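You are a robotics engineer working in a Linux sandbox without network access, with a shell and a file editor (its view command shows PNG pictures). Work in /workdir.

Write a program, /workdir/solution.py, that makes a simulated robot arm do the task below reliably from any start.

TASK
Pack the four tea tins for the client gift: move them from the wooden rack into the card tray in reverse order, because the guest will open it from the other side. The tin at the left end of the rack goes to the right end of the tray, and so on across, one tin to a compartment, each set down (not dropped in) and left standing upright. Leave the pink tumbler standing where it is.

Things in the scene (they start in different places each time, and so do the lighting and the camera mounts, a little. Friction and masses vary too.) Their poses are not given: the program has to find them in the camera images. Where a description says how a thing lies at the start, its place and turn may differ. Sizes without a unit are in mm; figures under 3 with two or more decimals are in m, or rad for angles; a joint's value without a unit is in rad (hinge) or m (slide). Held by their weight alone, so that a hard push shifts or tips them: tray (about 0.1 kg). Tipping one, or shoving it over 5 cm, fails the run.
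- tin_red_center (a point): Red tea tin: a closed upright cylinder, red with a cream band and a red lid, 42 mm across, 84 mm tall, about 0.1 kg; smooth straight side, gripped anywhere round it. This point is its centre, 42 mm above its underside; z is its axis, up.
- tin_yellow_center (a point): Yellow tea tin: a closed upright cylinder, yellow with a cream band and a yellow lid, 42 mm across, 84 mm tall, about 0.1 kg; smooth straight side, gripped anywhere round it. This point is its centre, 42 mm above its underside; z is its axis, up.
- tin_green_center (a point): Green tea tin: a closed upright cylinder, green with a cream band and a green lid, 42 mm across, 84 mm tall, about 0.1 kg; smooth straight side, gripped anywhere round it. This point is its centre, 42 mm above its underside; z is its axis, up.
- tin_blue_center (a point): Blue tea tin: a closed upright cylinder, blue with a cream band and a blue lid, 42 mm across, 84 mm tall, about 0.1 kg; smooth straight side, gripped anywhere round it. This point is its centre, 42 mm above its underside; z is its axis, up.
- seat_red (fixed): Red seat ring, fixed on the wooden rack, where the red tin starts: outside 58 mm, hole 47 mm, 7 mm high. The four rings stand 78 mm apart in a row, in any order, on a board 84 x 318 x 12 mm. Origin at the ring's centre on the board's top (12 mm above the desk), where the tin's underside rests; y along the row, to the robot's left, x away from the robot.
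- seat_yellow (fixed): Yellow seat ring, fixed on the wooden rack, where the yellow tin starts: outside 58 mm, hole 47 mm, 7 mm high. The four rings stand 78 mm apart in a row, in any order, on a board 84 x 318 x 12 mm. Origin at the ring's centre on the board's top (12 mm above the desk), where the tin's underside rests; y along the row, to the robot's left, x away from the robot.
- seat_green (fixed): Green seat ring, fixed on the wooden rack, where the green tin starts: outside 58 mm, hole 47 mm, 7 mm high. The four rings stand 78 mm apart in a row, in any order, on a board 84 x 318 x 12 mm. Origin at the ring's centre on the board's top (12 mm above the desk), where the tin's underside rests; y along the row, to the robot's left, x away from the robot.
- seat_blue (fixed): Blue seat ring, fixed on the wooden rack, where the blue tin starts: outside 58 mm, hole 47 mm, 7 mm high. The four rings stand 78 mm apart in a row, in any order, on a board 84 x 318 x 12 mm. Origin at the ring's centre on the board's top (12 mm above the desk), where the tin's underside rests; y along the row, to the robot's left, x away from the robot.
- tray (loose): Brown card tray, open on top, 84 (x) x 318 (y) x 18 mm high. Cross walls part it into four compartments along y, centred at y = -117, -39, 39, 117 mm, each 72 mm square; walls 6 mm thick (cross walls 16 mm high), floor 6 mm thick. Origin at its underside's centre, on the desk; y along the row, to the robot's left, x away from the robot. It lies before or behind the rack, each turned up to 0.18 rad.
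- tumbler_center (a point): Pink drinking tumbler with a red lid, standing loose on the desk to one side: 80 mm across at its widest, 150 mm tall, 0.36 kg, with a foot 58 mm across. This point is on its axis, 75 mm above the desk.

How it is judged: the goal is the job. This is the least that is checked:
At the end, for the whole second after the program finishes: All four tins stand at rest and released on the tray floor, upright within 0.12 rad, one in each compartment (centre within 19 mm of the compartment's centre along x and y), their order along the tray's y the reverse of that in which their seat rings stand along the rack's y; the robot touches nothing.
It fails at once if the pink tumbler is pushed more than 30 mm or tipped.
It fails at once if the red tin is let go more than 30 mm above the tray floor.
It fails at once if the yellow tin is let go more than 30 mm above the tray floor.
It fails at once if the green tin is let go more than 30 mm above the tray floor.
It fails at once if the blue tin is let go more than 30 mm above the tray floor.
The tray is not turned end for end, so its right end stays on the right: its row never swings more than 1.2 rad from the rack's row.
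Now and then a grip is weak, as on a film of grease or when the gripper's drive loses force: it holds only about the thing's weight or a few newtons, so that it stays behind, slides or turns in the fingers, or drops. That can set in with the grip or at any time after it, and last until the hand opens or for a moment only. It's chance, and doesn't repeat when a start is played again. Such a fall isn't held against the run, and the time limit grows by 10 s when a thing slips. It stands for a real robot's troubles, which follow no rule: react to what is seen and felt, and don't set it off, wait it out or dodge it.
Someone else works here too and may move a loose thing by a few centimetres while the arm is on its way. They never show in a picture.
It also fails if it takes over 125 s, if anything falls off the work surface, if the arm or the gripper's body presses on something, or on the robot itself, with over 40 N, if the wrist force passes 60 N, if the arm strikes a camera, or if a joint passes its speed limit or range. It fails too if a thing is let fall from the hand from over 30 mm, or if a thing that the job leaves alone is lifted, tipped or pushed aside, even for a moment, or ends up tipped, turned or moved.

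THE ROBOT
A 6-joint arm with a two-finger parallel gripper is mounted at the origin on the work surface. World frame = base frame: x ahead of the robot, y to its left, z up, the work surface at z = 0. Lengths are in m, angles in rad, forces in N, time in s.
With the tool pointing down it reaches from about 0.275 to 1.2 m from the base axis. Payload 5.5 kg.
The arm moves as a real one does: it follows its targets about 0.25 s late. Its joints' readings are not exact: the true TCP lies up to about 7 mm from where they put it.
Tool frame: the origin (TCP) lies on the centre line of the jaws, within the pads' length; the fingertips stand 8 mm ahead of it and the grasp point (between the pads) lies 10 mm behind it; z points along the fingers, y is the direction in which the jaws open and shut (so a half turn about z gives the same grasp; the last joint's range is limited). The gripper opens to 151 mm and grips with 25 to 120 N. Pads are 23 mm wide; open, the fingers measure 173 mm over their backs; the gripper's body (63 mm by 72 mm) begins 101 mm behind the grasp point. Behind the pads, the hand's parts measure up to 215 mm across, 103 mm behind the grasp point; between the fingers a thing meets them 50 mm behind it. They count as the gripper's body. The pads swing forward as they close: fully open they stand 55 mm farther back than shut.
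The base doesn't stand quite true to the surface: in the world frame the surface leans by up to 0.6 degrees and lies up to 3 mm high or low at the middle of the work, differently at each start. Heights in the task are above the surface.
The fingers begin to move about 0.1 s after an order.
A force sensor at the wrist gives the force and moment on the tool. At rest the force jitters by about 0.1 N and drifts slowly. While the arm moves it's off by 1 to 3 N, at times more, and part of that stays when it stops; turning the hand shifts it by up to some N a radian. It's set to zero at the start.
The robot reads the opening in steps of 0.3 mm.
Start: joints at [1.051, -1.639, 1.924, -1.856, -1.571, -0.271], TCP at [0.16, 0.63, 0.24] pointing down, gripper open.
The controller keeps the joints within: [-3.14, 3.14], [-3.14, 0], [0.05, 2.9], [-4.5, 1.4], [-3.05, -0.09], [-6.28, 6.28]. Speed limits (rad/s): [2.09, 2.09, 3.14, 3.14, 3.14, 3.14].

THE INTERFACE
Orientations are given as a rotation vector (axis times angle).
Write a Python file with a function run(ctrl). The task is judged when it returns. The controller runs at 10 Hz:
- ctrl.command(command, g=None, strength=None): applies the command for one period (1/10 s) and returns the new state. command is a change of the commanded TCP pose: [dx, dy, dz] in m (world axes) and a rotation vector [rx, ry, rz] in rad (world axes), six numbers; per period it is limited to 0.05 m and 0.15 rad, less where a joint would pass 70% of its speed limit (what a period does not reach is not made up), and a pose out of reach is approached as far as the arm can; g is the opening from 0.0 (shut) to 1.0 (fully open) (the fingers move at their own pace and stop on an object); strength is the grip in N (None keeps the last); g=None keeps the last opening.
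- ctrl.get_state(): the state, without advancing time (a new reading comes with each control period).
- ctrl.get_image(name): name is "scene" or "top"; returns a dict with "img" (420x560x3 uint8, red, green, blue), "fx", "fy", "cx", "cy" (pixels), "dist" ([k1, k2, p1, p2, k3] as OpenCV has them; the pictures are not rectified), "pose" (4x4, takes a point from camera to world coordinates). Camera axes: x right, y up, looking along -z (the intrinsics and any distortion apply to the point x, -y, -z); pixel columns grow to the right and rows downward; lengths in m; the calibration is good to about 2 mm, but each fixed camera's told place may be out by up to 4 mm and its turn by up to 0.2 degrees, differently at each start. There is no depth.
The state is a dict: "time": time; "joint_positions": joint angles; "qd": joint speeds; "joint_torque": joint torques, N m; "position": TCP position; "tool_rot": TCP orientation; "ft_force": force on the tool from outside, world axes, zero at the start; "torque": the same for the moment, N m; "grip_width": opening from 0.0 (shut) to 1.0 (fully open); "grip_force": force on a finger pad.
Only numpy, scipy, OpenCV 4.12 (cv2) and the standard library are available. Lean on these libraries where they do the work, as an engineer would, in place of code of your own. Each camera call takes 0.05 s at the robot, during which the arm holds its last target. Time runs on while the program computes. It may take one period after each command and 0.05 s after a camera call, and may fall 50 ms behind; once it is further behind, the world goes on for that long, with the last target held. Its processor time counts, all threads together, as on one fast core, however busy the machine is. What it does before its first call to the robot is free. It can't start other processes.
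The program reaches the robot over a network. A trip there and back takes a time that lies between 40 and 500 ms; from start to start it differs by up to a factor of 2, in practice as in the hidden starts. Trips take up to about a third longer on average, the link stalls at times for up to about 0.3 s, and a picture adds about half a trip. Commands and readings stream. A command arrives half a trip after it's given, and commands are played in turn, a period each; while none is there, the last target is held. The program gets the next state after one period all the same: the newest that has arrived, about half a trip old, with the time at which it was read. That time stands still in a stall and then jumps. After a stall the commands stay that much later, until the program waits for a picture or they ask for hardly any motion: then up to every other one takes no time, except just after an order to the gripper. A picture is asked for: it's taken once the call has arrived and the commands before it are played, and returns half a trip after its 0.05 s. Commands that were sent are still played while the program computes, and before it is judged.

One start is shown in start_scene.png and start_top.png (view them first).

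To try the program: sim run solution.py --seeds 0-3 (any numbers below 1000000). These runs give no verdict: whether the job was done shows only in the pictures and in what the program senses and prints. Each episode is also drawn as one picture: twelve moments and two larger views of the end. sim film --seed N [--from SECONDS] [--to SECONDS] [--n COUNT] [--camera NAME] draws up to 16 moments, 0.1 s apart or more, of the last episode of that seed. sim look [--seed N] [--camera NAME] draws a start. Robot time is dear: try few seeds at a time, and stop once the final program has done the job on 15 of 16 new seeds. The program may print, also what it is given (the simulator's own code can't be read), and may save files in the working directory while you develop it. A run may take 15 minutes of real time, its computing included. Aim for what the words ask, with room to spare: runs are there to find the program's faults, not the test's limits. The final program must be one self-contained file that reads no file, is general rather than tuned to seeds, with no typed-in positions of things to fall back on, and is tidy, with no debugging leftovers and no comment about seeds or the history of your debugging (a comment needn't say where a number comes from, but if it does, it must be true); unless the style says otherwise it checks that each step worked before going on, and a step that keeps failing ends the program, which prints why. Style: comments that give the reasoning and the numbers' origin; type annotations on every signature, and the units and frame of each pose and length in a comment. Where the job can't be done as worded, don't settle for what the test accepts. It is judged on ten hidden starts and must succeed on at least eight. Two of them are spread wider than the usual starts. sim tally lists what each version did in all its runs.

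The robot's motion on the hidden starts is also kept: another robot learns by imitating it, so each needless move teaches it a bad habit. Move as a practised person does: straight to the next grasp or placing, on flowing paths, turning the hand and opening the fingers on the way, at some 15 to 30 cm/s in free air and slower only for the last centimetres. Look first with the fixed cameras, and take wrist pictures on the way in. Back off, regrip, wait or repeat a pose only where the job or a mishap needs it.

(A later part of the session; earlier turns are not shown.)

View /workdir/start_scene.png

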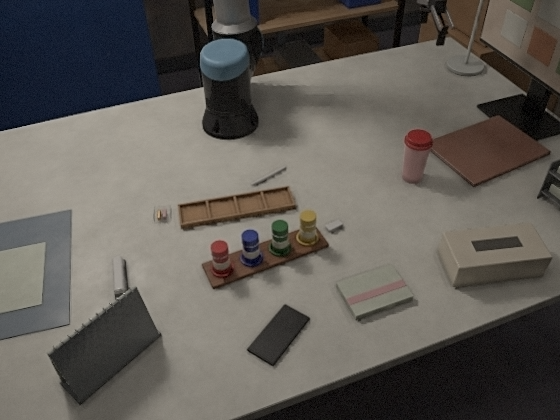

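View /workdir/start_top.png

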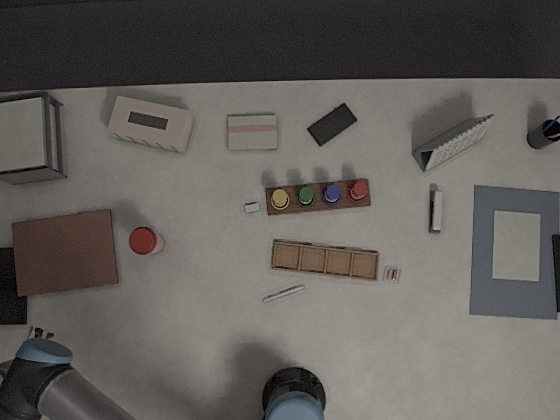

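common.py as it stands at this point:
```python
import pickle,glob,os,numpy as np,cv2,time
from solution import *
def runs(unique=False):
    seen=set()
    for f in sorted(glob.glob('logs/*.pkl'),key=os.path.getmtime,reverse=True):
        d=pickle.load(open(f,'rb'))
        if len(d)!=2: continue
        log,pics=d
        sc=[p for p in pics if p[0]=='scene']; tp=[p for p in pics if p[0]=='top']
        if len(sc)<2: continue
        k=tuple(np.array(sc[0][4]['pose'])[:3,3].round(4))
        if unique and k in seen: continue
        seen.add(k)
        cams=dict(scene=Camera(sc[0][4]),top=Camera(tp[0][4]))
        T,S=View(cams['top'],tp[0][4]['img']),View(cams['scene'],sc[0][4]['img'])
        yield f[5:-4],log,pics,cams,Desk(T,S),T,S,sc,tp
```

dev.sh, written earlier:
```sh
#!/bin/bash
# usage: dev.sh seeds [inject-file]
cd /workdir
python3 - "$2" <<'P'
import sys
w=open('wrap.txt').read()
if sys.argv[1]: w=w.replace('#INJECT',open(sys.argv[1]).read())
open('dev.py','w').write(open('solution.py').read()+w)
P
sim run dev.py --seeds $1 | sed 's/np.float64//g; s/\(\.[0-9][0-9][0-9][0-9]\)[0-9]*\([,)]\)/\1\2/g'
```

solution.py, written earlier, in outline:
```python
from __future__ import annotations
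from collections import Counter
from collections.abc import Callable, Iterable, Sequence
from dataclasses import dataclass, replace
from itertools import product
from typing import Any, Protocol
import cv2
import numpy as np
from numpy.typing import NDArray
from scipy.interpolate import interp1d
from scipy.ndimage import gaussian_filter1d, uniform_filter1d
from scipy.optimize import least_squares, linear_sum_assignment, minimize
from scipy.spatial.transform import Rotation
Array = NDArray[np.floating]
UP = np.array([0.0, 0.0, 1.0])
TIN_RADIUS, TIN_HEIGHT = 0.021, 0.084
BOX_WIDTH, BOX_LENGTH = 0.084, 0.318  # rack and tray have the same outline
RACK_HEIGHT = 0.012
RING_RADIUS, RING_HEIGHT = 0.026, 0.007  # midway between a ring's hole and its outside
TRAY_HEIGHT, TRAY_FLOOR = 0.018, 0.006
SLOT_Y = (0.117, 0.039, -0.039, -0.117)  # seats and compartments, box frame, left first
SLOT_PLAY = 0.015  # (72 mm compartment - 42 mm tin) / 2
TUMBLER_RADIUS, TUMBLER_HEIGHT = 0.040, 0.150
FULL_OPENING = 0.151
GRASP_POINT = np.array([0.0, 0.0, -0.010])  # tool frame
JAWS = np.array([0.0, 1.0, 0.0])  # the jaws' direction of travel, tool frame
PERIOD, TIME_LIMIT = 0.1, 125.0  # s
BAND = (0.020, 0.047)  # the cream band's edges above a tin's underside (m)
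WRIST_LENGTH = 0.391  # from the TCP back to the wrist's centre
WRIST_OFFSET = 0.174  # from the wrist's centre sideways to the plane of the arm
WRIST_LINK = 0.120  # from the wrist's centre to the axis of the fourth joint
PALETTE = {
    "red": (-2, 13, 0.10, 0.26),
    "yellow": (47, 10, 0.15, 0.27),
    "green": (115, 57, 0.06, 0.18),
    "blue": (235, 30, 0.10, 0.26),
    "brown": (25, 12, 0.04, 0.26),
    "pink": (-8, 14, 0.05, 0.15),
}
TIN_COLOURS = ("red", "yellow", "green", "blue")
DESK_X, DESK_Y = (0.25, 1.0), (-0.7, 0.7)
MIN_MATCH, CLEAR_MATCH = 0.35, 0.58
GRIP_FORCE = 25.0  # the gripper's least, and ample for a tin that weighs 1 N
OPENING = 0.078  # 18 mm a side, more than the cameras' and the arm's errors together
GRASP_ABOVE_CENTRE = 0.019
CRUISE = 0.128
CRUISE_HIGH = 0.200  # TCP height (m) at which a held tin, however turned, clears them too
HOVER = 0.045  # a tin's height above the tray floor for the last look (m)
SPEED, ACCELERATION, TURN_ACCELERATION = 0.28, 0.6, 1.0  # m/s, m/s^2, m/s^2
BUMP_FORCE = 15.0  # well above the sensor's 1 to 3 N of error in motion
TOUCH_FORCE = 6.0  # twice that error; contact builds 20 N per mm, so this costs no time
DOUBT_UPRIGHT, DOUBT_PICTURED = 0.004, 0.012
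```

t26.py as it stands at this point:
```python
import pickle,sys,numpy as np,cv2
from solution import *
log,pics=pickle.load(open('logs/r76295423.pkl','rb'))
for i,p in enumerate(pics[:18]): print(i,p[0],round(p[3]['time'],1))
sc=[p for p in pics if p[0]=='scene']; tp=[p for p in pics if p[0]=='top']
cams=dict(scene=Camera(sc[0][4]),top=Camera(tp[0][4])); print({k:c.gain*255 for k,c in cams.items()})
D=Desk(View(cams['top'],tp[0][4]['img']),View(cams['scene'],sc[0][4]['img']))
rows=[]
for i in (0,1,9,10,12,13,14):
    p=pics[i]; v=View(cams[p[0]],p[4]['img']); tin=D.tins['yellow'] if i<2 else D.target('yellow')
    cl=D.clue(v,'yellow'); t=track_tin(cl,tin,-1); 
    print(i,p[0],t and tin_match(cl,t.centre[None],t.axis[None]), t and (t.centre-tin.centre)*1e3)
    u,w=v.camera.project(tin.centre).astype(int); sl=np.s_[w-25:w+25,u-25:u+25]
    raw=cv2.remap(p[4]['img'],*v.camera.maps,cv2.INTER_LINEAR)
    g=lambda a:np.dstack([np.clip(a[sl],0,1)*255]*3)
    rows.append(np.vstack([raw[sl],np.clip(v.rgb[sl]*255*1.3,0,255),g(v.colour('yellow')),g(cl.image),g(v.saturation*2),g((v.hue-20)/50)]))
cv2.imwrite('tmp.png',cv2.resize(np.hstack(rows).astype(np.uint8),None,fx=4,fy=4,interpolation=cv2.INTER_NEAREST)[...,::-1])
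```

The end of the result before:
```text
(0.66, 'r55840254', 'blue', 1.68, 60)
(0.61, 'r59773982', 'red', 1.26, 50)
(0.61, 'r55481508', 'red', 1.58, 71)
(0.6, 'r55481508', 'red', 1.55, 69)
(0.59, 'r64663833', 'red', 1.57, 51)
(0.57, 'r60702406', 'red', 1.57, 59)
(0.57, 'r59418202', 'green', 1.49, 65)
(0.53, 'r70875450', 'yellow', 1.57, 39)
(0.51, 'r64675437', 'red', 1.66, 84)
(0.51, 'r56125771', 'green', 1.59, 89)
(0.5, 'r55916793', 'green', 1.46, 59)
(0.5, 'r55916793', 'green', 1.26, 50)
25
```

```bash
cd /workdir && awk 'length>100{print FNR": "length}' solution.py; grep -n -A3 "A tin in plain sight" solution.py; sim run solution.py --seeds 104-107
```

```text
72:# A tin in plain sight mostly matches its model to 0.6 or more. One that is partly hidden may
73-# reach only MIN_MATCH, but so may a fallen one taken for upright.
74-MIN_MATCH, CLEAR_MATCH = 0.35, 0.58
75-GRIP_FORCE = 25.0  # the gripper's least, and ample for a tin that weighs 1 N
seed 104: ran (35.09 s, 0.36 s of it while the program computed)
  peaks (forces smoothed over 0.04 s; joint_speed as a share of its limit): {'wrist_N': 20.02, 'joint_speed': 0.27}
  printed:
    All four tins are seen standing in the tray, in reverse order.
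seed 105: ran (39.03 s, 0.28 s of it while the program computed)
  peaks (forces smoothed over 0.04 s; joint_speed as a share of its limit): {'wrist_N': 20.3, 'joint_speed': 0.26}
  printed:
    All four tins are seen standing in the tray, in reverse order.
seed 106: ran (40.69 s, 0.22 s of it while the program computed)
  peaks (forces smoothed over 0.04 s; joint_speed as a share of its limit): {'wrist_N': 20.85, 'joint_speed': 0.29}
  printed:
    All four tins are seen standing in the tray, in reverse order.
seed 107: ran (38.74 s, 0.8 s of it while the program computed)
  peaks (forces smoothed over 0.04 s; joint_speed as a share of its limit): {'wrist_N': 23.73, 'joint_speed': 0.33}
  printed:
    All four tins are seen standing in the tray, in reverse order.
seed 104 drawn, picture: /workdir/pics/film_75_104.png
seed 105 drawn, picture: /workdir/pics/film_75_105.png
seed 106 drawn, picture: /workdir/pics/film_75_106.png
seed 107 drawn, picture: /workdir/pics/film_75_107.png
4 run
```

```bash
cd /workdir && cat > ends.py <<'P'
import sys,cv2,numpy as np,glob,os
t=[]
for s in sys.argv[1:]:
    f=max(glob.glob(f'pics/film_*_{s}.png'),key=os.path.getmtime); im=cv2.imread(f)[675:,600:][60:390,120:560].copy()
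    im=cv2.resize(im,None,fx=1.4,fy=1.4,interpolation=cv2.INTER_CUBIC); cv2.putText(im,s,(5,25),0,.8,(0,255,255),2); t.append(im)
cv2.imwrite('tmp.png',np.vstack([np.hstack(t[i:i+2]) for i in range(0,len(t),2)]))
P
python3 ends.py 104 105 106 107; sed -n '296,400p;615,745p' solution.py
```

View /workdir/tmp.png

```text

class Camera:
    """A fixed camera as a pinhole, for pictures with the distortion taken out."""

    def __init__(self, shot: dict[str, Any]) -> None:
        matrix = np.array([[shot["fx"], 0, shot["cx"]], [0, shot["fy"], shot["cy"]], [0, 0, 1]])
        self.maps = cv2.initUndistortRectifyMap(matrix, np.asarray(shot["dist"]), None, matrix,
                                                shot["img"].shape[1::-1], cv2.CV_32FC1)
        pose = np.asarray(shot["pose"])
        self.eye = pose[:3, 3].copy()  # m, world
        # World directions to homogeneous pixels; OpenCV's y and z are the camera's negated.
        self.to_pixel = matrix @ (pose[:3, :3] * (1, -1, -1)).T
        # The desk is grey and fills most of the area, so its median gives the light's tint.
        desk = grid(np.linspace(*DESK_X, 30), np.linspace(*DESK_Y, 40), [0.0])
        tint = np.median(sample(cv2.remap(shot["img"], *self.maps, cv2.INTER_LINEAR),
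                                self.project(desk)), axis=0)
        self.gain = (0.5 / tint).astype(np.float32)

    def project(self, points: Array) -> Array:
        """Pixel positions of world points (m)."""
        rays = (points - self.eye) @ self.to_pixel.T
        return rays[..., :2] / rays[..., 2:]

    def point_at(self, pixel: Array, z: float) -> Array:
        """The world point (m) at height z that is seen at a pixel."""
        ray = np.linalg.solve(self.to_pixel, np.append(pixel, 1.0))
        return self.eye + ray * (z - self.eye[2]) / ray[2]


class View:
    """One picture, as maps of how well each pixel shows each colour."""

    def __init__(self, camera: Camera, picture: NDArray[np.uint8]) -> None:
        self.camera = camera
        rgb = cv2.remap(picture, *camera.maps, cv2.INTER_LINEAR).astype(np.float32)
        # Colour is softer than brightness in these pictures. A slight blur evens them
        # out; without it, colour that bleeds into a shadow reads as highly saturated.
        rgb = cv2.GaussianBlur(cv2.transform(rgb, np.diag(camera.gain)), (0, 0), 0.6)
        self.grey = cv2.transform(rgb, np.full((1, 3), 1 / 3))  # the desk is near 0.5
        # A highlight can wash a lid out. It only adds white light, so white is taken off
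        # again until no pixel is more than a tenth brighter than the desk.
        light = rgb * rgb  # pixel values go roughly with the root of the light
        glare = np.maximum(np.maximum.reduce(cv2.split(light)) - 0.55**2, 0.0)
        self.rgb = np.sqrt(np.maximum(light - glare[..., None], 0.0))
        self.hue, self.saturation, value = cv2.split(cv2.cvtColor(self.rgb, cv2.COLOR_RGB2HSV))
        self.lit = ramp(self.saturation * value, 0.01, 0.03)  # near black, hue is noise
        self.maps: dict[str, Array] = {}

    def colour(self, name: str) -> Array:
        """The map (0 to 1) of one of the palette's colours."""
        if name not in self.maps:
            hue, tolerance, pale, full = PALETTE[name]
            off = np.abs(self.hue - hue)
            off = np.minimum(off, np.abs(360 - off))
            self.maps[name] = (ramp(off, tolerance + 3, tolerance - 3)
                               * ramp(self.saturation, pale, full) * self.lit)
        return self.maps[name]

    def silhouette(self, name: str) -> Array:
        """A tin colour's map with its edges in the right place.

        A threshold on hue shrinks a tin against brown and swells it against black. The
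        part of the colour that is neither grey nor brown mixes linearly with both, so
        the edge lies where that falls to about half of its level inside the tin.
        """
        brown, pure = cv2.cvtColor(np.float32([[(PALETTE[key][0] % 360, 1, 1) for key in
                                                ("brown", name)]]), cv2.COLOR_HSV2RGB)[0]
        direction = np.cross(brown, np.ones(3))
        amount = cv2.transform(self.rgb, direction[None] / (direction @ pure))
        core = self.colour(name).round()
        inside = cv2.blur(amount * core, (7, 7)) / (cv2.blur(core, (7, 7)) + 1e-4)
        return ramp(amount / np.maximum(inside, 0.02), 0.25, 0.95) * cv2.dilate(core, None)

    def things(self) -> Array:
        """A map (0 or 1) of all that isn't bare desk: sharp-edged, coloured or dark."""
        grey = cv2.GaussianBlur(self.grey, (0, 0), 0.8)
        edges = cv2.morphologyEx(grey, cv2.MORPH_GRADIENT, np.ones((3, 3))) > 0.06
        return (edges | (self.saturation > 0.09) | (grey < 0.22)).astype(np.float32)

    def erase(self, image: Array, box: Box) -> Array:
        """A copy of one of this view's maps with a box blanked out."""
        outline = self.camera.project(box.to_world(box.corners)).round().astype(np.int32)
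        return cv2.fillConvexPoly(image.copy(), cv2.convexHull(outline), 0.0)


@dataclass(frozen=True)
class Clue:
    """Where a camera sees one tin's colour (0 to 1), with and without its seat ring."""

    camera: Camera
    image: Array
    ringless: Array


def search_box(camera: Camera, image: Array, guess: Box, reach: tuple[float, float],
               turn: float) -> tuple[Box, float]:
    """The box-sized patch that stands out best in a colour map, and its contrast (0 to 1).

    The search covers `reach` (m, along box x and y) and `turn` (rad) about the guess.
    The map is redrawn as a ground plan for each yaw, where the box is a plain rectangle.
    """
    cell = 0.004  # m
    inner = (round(BOX_WIDTH / cell) | 1, round(BOX_LENGTH / cell) | 1)
    outer = (inner[0] + 8, inner[1] + 8)  # with a rim of bare desk, 4 cells wide
    area = inner[0] * inner[1]
def tumbler_match(view: View, feet: Array) -> Array:
    """The pink or red share (0 to 1) of a tumbler-sized column on each of (n, 3) feet (m)."""
    column = np.array([level(a * np.pi / 2) * radius + UP * z for a in range(4)
                       for radius, z in ((0.02, 0.015), (0.025, 0.09), (0.03, TUMBLER_HEIGHT))])
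    return sample(view.colour("pink"), view.camera.project(feet[:, None] + column)).mean(axis=1)


# -------------------------------------------------------------------------------- desk


class Desk:
    """What is known of the things on the desk, kept up to date from pictures."""

    def __init__(self, top: View, scene: View) -> None:
        self.rack, self.tray, order = self.find_boxes(top)
        self.register(top, scene)
        self.tins = {colour: Tin.standing(self.rack.slot(seat, RACK_HEIGHT))
                     for seat, colour in enumerate(order)}
        self.seats = {colour: seat for seat, colour in enumerate(order)}
        # Every place (m, world) where the tumbler's foot has been seen, the latest last.
        self.tumbler_feet = [self.find_tumbler(top, scene)]
        # What else is on the desk, from above: the gaps in each thing closed (19 px is 6 cm),
        # once the boxes are taken out with a 4 px border for the blur of their edges.
        boxes = top.erase(top.erase(np.ones_like(top.hue), self.tray),
                          replace(self.rack, height=RACK_HEIGHT + TIN_HEIGHT))
        others = top.things() * cv2.erode(boxes, np.ones((9, 9)))
        self.clutter = cv2.morphologyEx(others, cv2.MORPH_CLOSE, np.ones((19, 19))) * boxes
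        self.overhead = top.camera

    @staticmethod
    def find_boxes(top: View) -> tuple[Box, Box, list[str]]:
        """The rack and the tray, roughly, and the tins' colours from left to right."""
        painted = np.max([top.colour(name) for name in (*TIN_COLOURS, "brown")], axis=0)
        middle = Box(np.mean(DESK_X), np.mean(DESK_Y), 0.0, RACK_HEIGHT)
        reach = (np.ptp(DESK_X) / 2, np.ptp(DESK_Y) / 2 - BOX_LENGTH / 2)
        found = []
        for _ in range(2):
            box, contrast = search_box(top.camera, painted, middle, reach, 0.48)
            if contrast < 0.5:  # the boxes reach 0.7 or more, the clutter stays below
                raise Mishap("the rack and the tray are not both in sight")
            painted = top.erase(painted, box)
            lids = np.array([box.slot(i, RACK_HEIGHT + TIN_HEIGHT) for i in range(4)])
            lids = top.camera.project(lids[:, None] + grid(*[(-0.01, 0.0, 0.01)] * 2, [0.0]))
            fit = np.array([sample(top.colour(name), lids).mean(axis=1) for name in TIN_COLOURS]).T
            seats, colours = linear_sum_assignment(fit, maximize=True)
            found.append((fit[seats, colours].sum(), box, [TIN_COLOURS[i] for i in colours]))
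        # The two browns are too much alike to tell apart: the rack is the one with the tins.
        (_, tray, _), (lids_seen, rack, order) = sorted(found, key=lambda entry: entry[0])
        if lids_seen < 2.5:
            raise Mishap("the tins are not seen on the rack")
        return rack, replace(tray, height=TRAY_HEIGHT), order

    @staticmethod
    def find_tumbler(top: View, scene: View) -> Array:
        """The centre (m, world) of the tumbler's foot."""
        feet = grid(np.arange(*DESK_X, 0.01), np.arange(*DESK_Y, 0.01), [0.0])
        # The tumbler matches to about 0.9 and other things to 0.7 at most, so with squares
        # one clear view is enough, should the arm be in the way of the other.
        match = tumbler_match(top, feet)**2 + tumbler_match(scene, feet)**2
        if match.max() < 0.7:
            raise Mishap("the tumbler is not in sight")
        return feet[match.argmax()]

    def register(self, top: View, scene: View) -> None:
        """Fit both boxes in both views, and shift the cameras so that they agree.

        Each camera's told pose is off by some mm at the desk. Across the scene camera's
        line of sight the two are equally good and are averaged; along it, its slant
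        and the desk's unknown height make it worse, so there it counts a quarter.
        """
        fits = [fit_box(view, box) for box in (self.rack, self.tray) for view in (top, scene)]
        places = np.array([(box.x, box.y, box.yaw) for box, _ in fits]).reshape(2, 2, 3)
        clear = np.array([count > 0 for _, count in fits]).reshape(2, 2)  # by box, then view
        both = clear.all(axis=1)
        if not (both.any() and clear.any(axis=1).all()):
            raise Mishap("the outlines of the rack and the tray are not clear")
        gap = np.mean(places[both, 1] - places[both, 0], axis=0) * (1, 1, 0)
        sight = unit(at_height(scene.camera.eye - (self.rack.x, self.rack.y, 0.0), 0.0))
        shift = gap / 2 - sight * (gap @ sight) / 4
        top.camera.eye += shift
        scene.camera.eye += shift - gap
        rack, tray = np.where(clear[:, :1], places[:, 0], places[:, 1] - gap) + shift
        self.rack, self.tray = Box(*rack, RACK_HEIGHT), Box(*tray, TRAY_HEIGHT)

    def clue(self, view: View, colour: str) -> Clue:
        """What a view shows of a tin. Its seat ring has the same colour, so colour seen
        there must not count as spilling over the tin's outline."""
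        ring = np.array([level(a) for a in np.linspace(0, 2 * np.pi, 24)]) * RING_RADIUS
        ring += self.rack.slot(self.seats[colour], RACK_HEIGHT + RING_HEIGHT / 2)
        outline = view.camera.project(ring).round().astype(np.int32)
        image = view.silhouette(colour)
        return Clue(view.camera, image, cv2.polylines(image.copy(), [outline], True, 0.0, 3))

    def track_tray(self, view: View) -> bool:
        """Find the tray again, as someone may have moved it; False if it is hidden."""
        brown = view.erase(view.colour("brown"), self.rack)
        rough, _ = search_box(view.camera, brown, self.tray, (0.07, 0.07), 0.24)
        stayed, stayed_count = fit_box(view, self.tray)
        moved, moved_count = fit_box(view, rough)
        if not (stayed_count or moved_count):
            return False
        # The hand's edge can pass for an end of the tray, so a move must fit clearly better.
        tray = moved if moved_count > stayed_count + 8 else stayed
        # A partly hidden outline fits up to 6 mm off, so within that the old place is better.
        shifts = [tray.slot(end, 0.0) - self.tray.slot(end, 0.0) for end in (0, 3)]
        if np.linalg.norm(shifts, axis=1).max() < 0.006:
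            return True
        for colour in filter(self.packed, TIN_COLOURS):  # the tins in it go along
            centre = tray.to_world(self.tray.to_box(self.tins[colour].centre))
            self.tins[colour] = Tin(centre, UP)
        self.tray = tray
        return True

    def track_tumbler(self, view: View) -> None:
        """Note the tumbler's new place if someone has moved it. One view alone can be
        fooled by other red things, so the old place stays marked too."""
        last = self.tumbler_feet[-1]
        feet = last + grid(*[np.linspace(-0.06, 0.06, 13)] * 2, [0.0])
        match = tumbler_match(view, feet)
        if match.max() > max(0.85, tumbler_match(view, last[None])[0] + 0.15):
            self.tumbler_feet.append(feet[match > match.max() - 0.05].mean(axis=0))

    def target(self, colour: str) -> Tin:
        """The tin as it should end up: as far from the right end as its seat is from the left."""
        return Tin.standing(self.tray.slot(3 - self.seats[colour], TRAY_FLOOR))

    def packed(self, colour: str) -> bool:
        """Whether the tin stands within its compartment, give or take 2 mm of vision."""
        tin = self.tins.get(colour)
        if tin is None or tin.lean > 0:
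            return False
```

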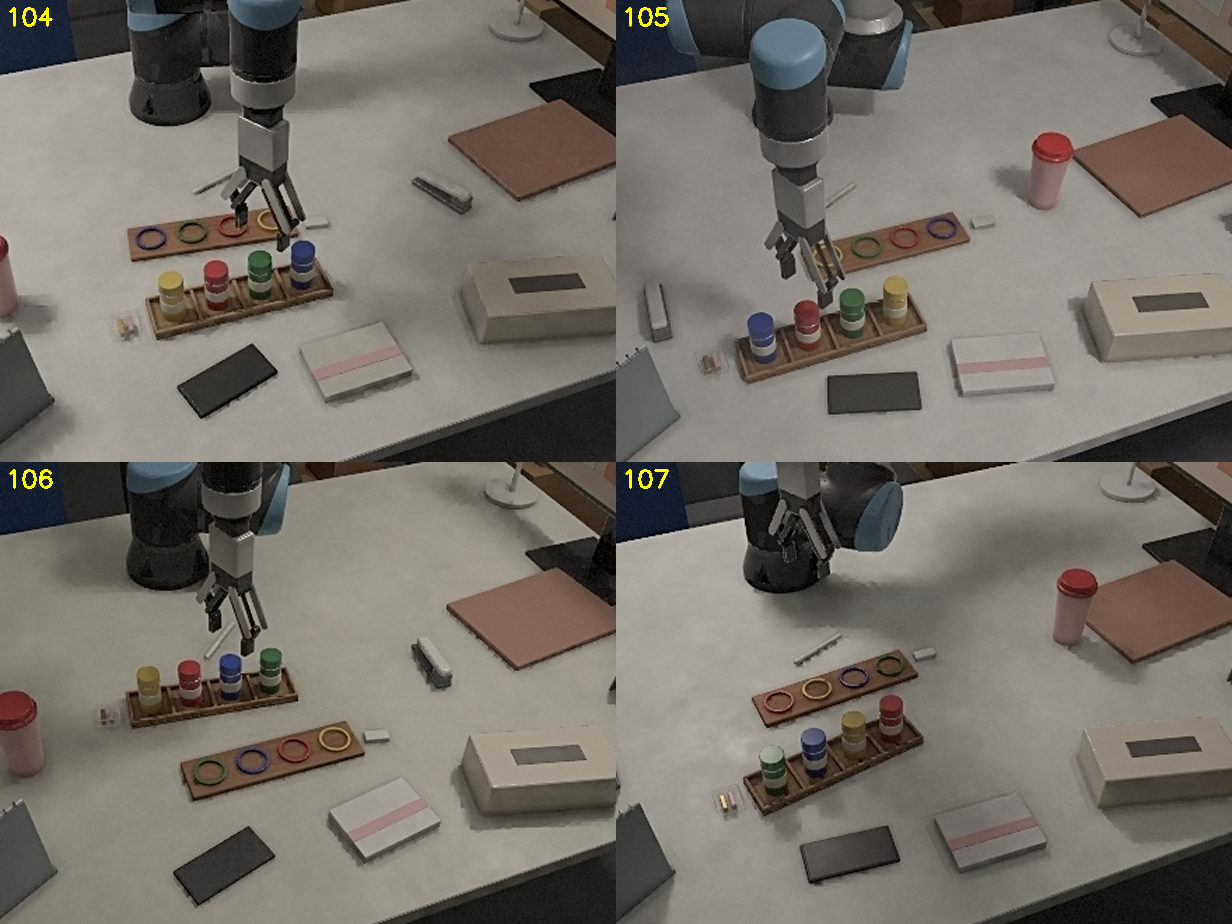

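```bash
cd /workdir && ./dev.sh 107 && f=$(ls -t logs | head -1) && sed "s/r76295423.pkl/$f/; s/yellow/green/g; s/for i in (0,1,9,10,12,13,14)/for i in (0,1,6,8,10,12)/; s/(v.hue-20)\/50/v.hue\/240/; s/v.saturation\*2/v.saturation*4/" t26.py > t35.py && python3 t35.py
```

View /workdir/tmp.png

```text
seed 107: ran (38.7 s, 0.57 s of it while the program computed)
  peaks (forces smoothed over 0.04 s; joint_speed as a share of its limit): {'wrist_N': 23.55, 'joint_speed': 0.33}
  printed:
    5.4 DBG grip (array([425.9,  94.5,  63. ]), 0.0, 0.042)
    13.4 DBG grip (array([ 445.6, -138.6,   63. ]), 0.0, 0.042)
    21.0 DBG grip (array([432.4,  16.8,  63. ]), 0.0, 0.042)
    28.7 DBG grip (array([439. , -60.9,  63. ]), 0.0, 0.042)
    37.1 DBG survey {}
    37.1 All four tins are seen standing in the tray, in reverse order.
    END  red top [-1.1 -1.9] scene [-1.7 -1.2]; yellow top [-2.5  0.3] scene [-0.   1.2]; green top [0.  1.7] scene [0.1 2.8]; blue top [-0.6  0.7] scene [-2.8  0.7];
    /workdir/logs/r79397507.pkl
seed 107 drawn, picture: /workdir/pics/film_76_107.png
1 run
0 top 0.1
1 scene 0.3
2 scene 3.7
3 scene 8.2
4 scene 11.8
5 scene 15.7
6 scene 19.3
7 scene 23.5
8 scene 27.1
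9 scene 30.9
10 scene 34.0
11 top 34.1
12 scene 34.3
13 top 36.6
14 scene 36.9
15 top 37.3
{'scene': array([1.0897436, 1.1283185, 1.2028302], dtype=float32), 'top': array([1.1086956, 1.1184211, 1.1697247], dtype=float32)}
0 top [0.92350628] [-1.56571198 -1.44458771  0.        ]
1 scene [0.74244424] [-0.44943237  0.7197876   0.        ]
6 scene [0.46665848] [-0.38207245  2.02554703  0.        ]
8 scene [0.39186043] [-1.03656006  3.12121582  0.        ]
10 scene [0.46535897] [-0.61294556  2.69755554  0.        ]
12 scene [0.48760234] [-0.70092773  2.51184082  0.        ]
```

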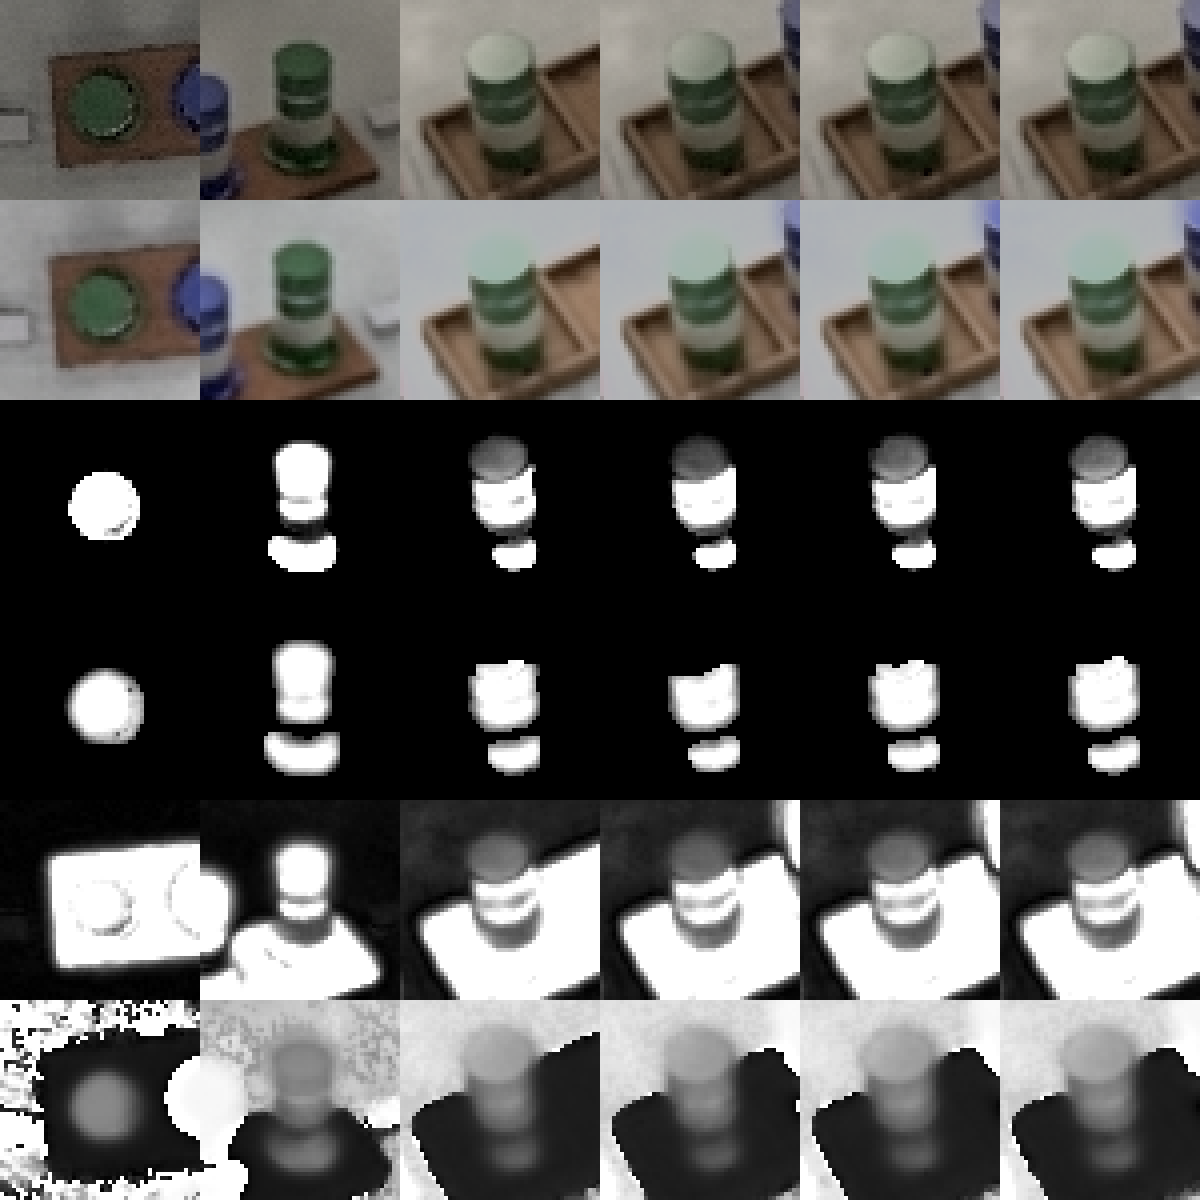

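```bash
cd /workdir && cat > t36.py <<'P'
from common import *
import solution as so
init=View.__init__
K=[0]
def new(s,cam,pic):
    init(s,cam,pic)
    rgb=cv2.GaussianBlur(cv2.transform(cv2.remap(pic,*cam.maps,cv2.INTER_LINEAR).astype(np.float32),np.diag(cam.gain)),(0,0),.6)
    s.saturation=s.saturation*(1+K[0]*ramp(rgb.max(2),.55,.75))
View.__init__=new
data=list(runs(True))
for k in (0,.5,1,1.5):
    K[0]=k; m=[]; cnt=[]; ch=[]
    for f,log,pics,cams,D,T,S,sc,tp in data:
        S=View(cams['scene'],sc[0][4]['img']); T=View(cams['top'],tp[0][4]['img'])
        cnt.append([fit_box(v,b)[1] for v in (T,S) for b in (D.rack,D.tray)])
        E=View(cams['scene'],(pics[10] if f in('r76295423','r79397507') else sc[-1])[4]['img'])
        for c in TIN_COLOURS:
            for v,tin in ((S,D.tins[c]),(E,D.target(c))):
                cl=D.clue(v,c); t=track_tin(cl,tin,.2)
                if t: m.append((round(float(tin_match(cl,t.centre[None],t.axis[None])[0]),2),f[1:4],c))
        ch.append([(E.colour(c)>.5).sum() for c in (*TIN_COLOURS,'brown')])
    print(k,sorted(m)[:6],np.percentile([x[0] for x in m],[5,25,50]).round(2),np.min(cnt,0),np.mean(ch,0).round(),np.max(ch,0))
P
python3 t36.py
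```

```text
0 [(0.47, '793', 'green'), (0.61, '762', 'yellow'), (0.62, '612', 'yellow'), (0.63, '491', 'green'), (0.63, '523', 'yellow'), (0.63, '762', 'green')] [0.65 0.71 0.75] [ 82 101  60  90] [ 1492.   971.   790. 22846. 16283.] [ 2063  2934  1288 27767 19674]
0.5 [(0.62, '612', 'yellow'), (0.63, '523', 'yellow'), (0.64, '523', 'yellow'), (0.64, '536', 'green'), (0.65, '523', 'blue'), (0.65, '523', 'yellow')] [0.66 0.71 0.75] [ 82 101  60  90] [ 1545.   975.   800. 22930. 16317.] [ 2132  2956  1311 27784 19793]
1 [(0.62, '612', 'yellow'), (0.63, '523', 'yellow'), (0.64, '536', 'green'), (0.65, '523', 'blue'), (0.65, '523', 'yellow'), (0.65, '523', 'yellow')] [0.66 0.71 0.75] [ 82 101  60  90] [ 1579.   979.   815. 23091. 16366.] [ 2174  2970  1325 28700 20203]
1.5 [(0.62, '523', 'yellow'), (0.62, '612', 'yellow'), (0.64, '536', 'green'), (0.65, '523', 'blue'), (0.65, '523', 'yellow'), (0.65, '523', 'yellow')] [0.66 0.71 0.76] [ 82 101  60  90] [ 1606.   982.   889. 23293. 16409.] [ 2216  2984  3263 31269 20654]
```

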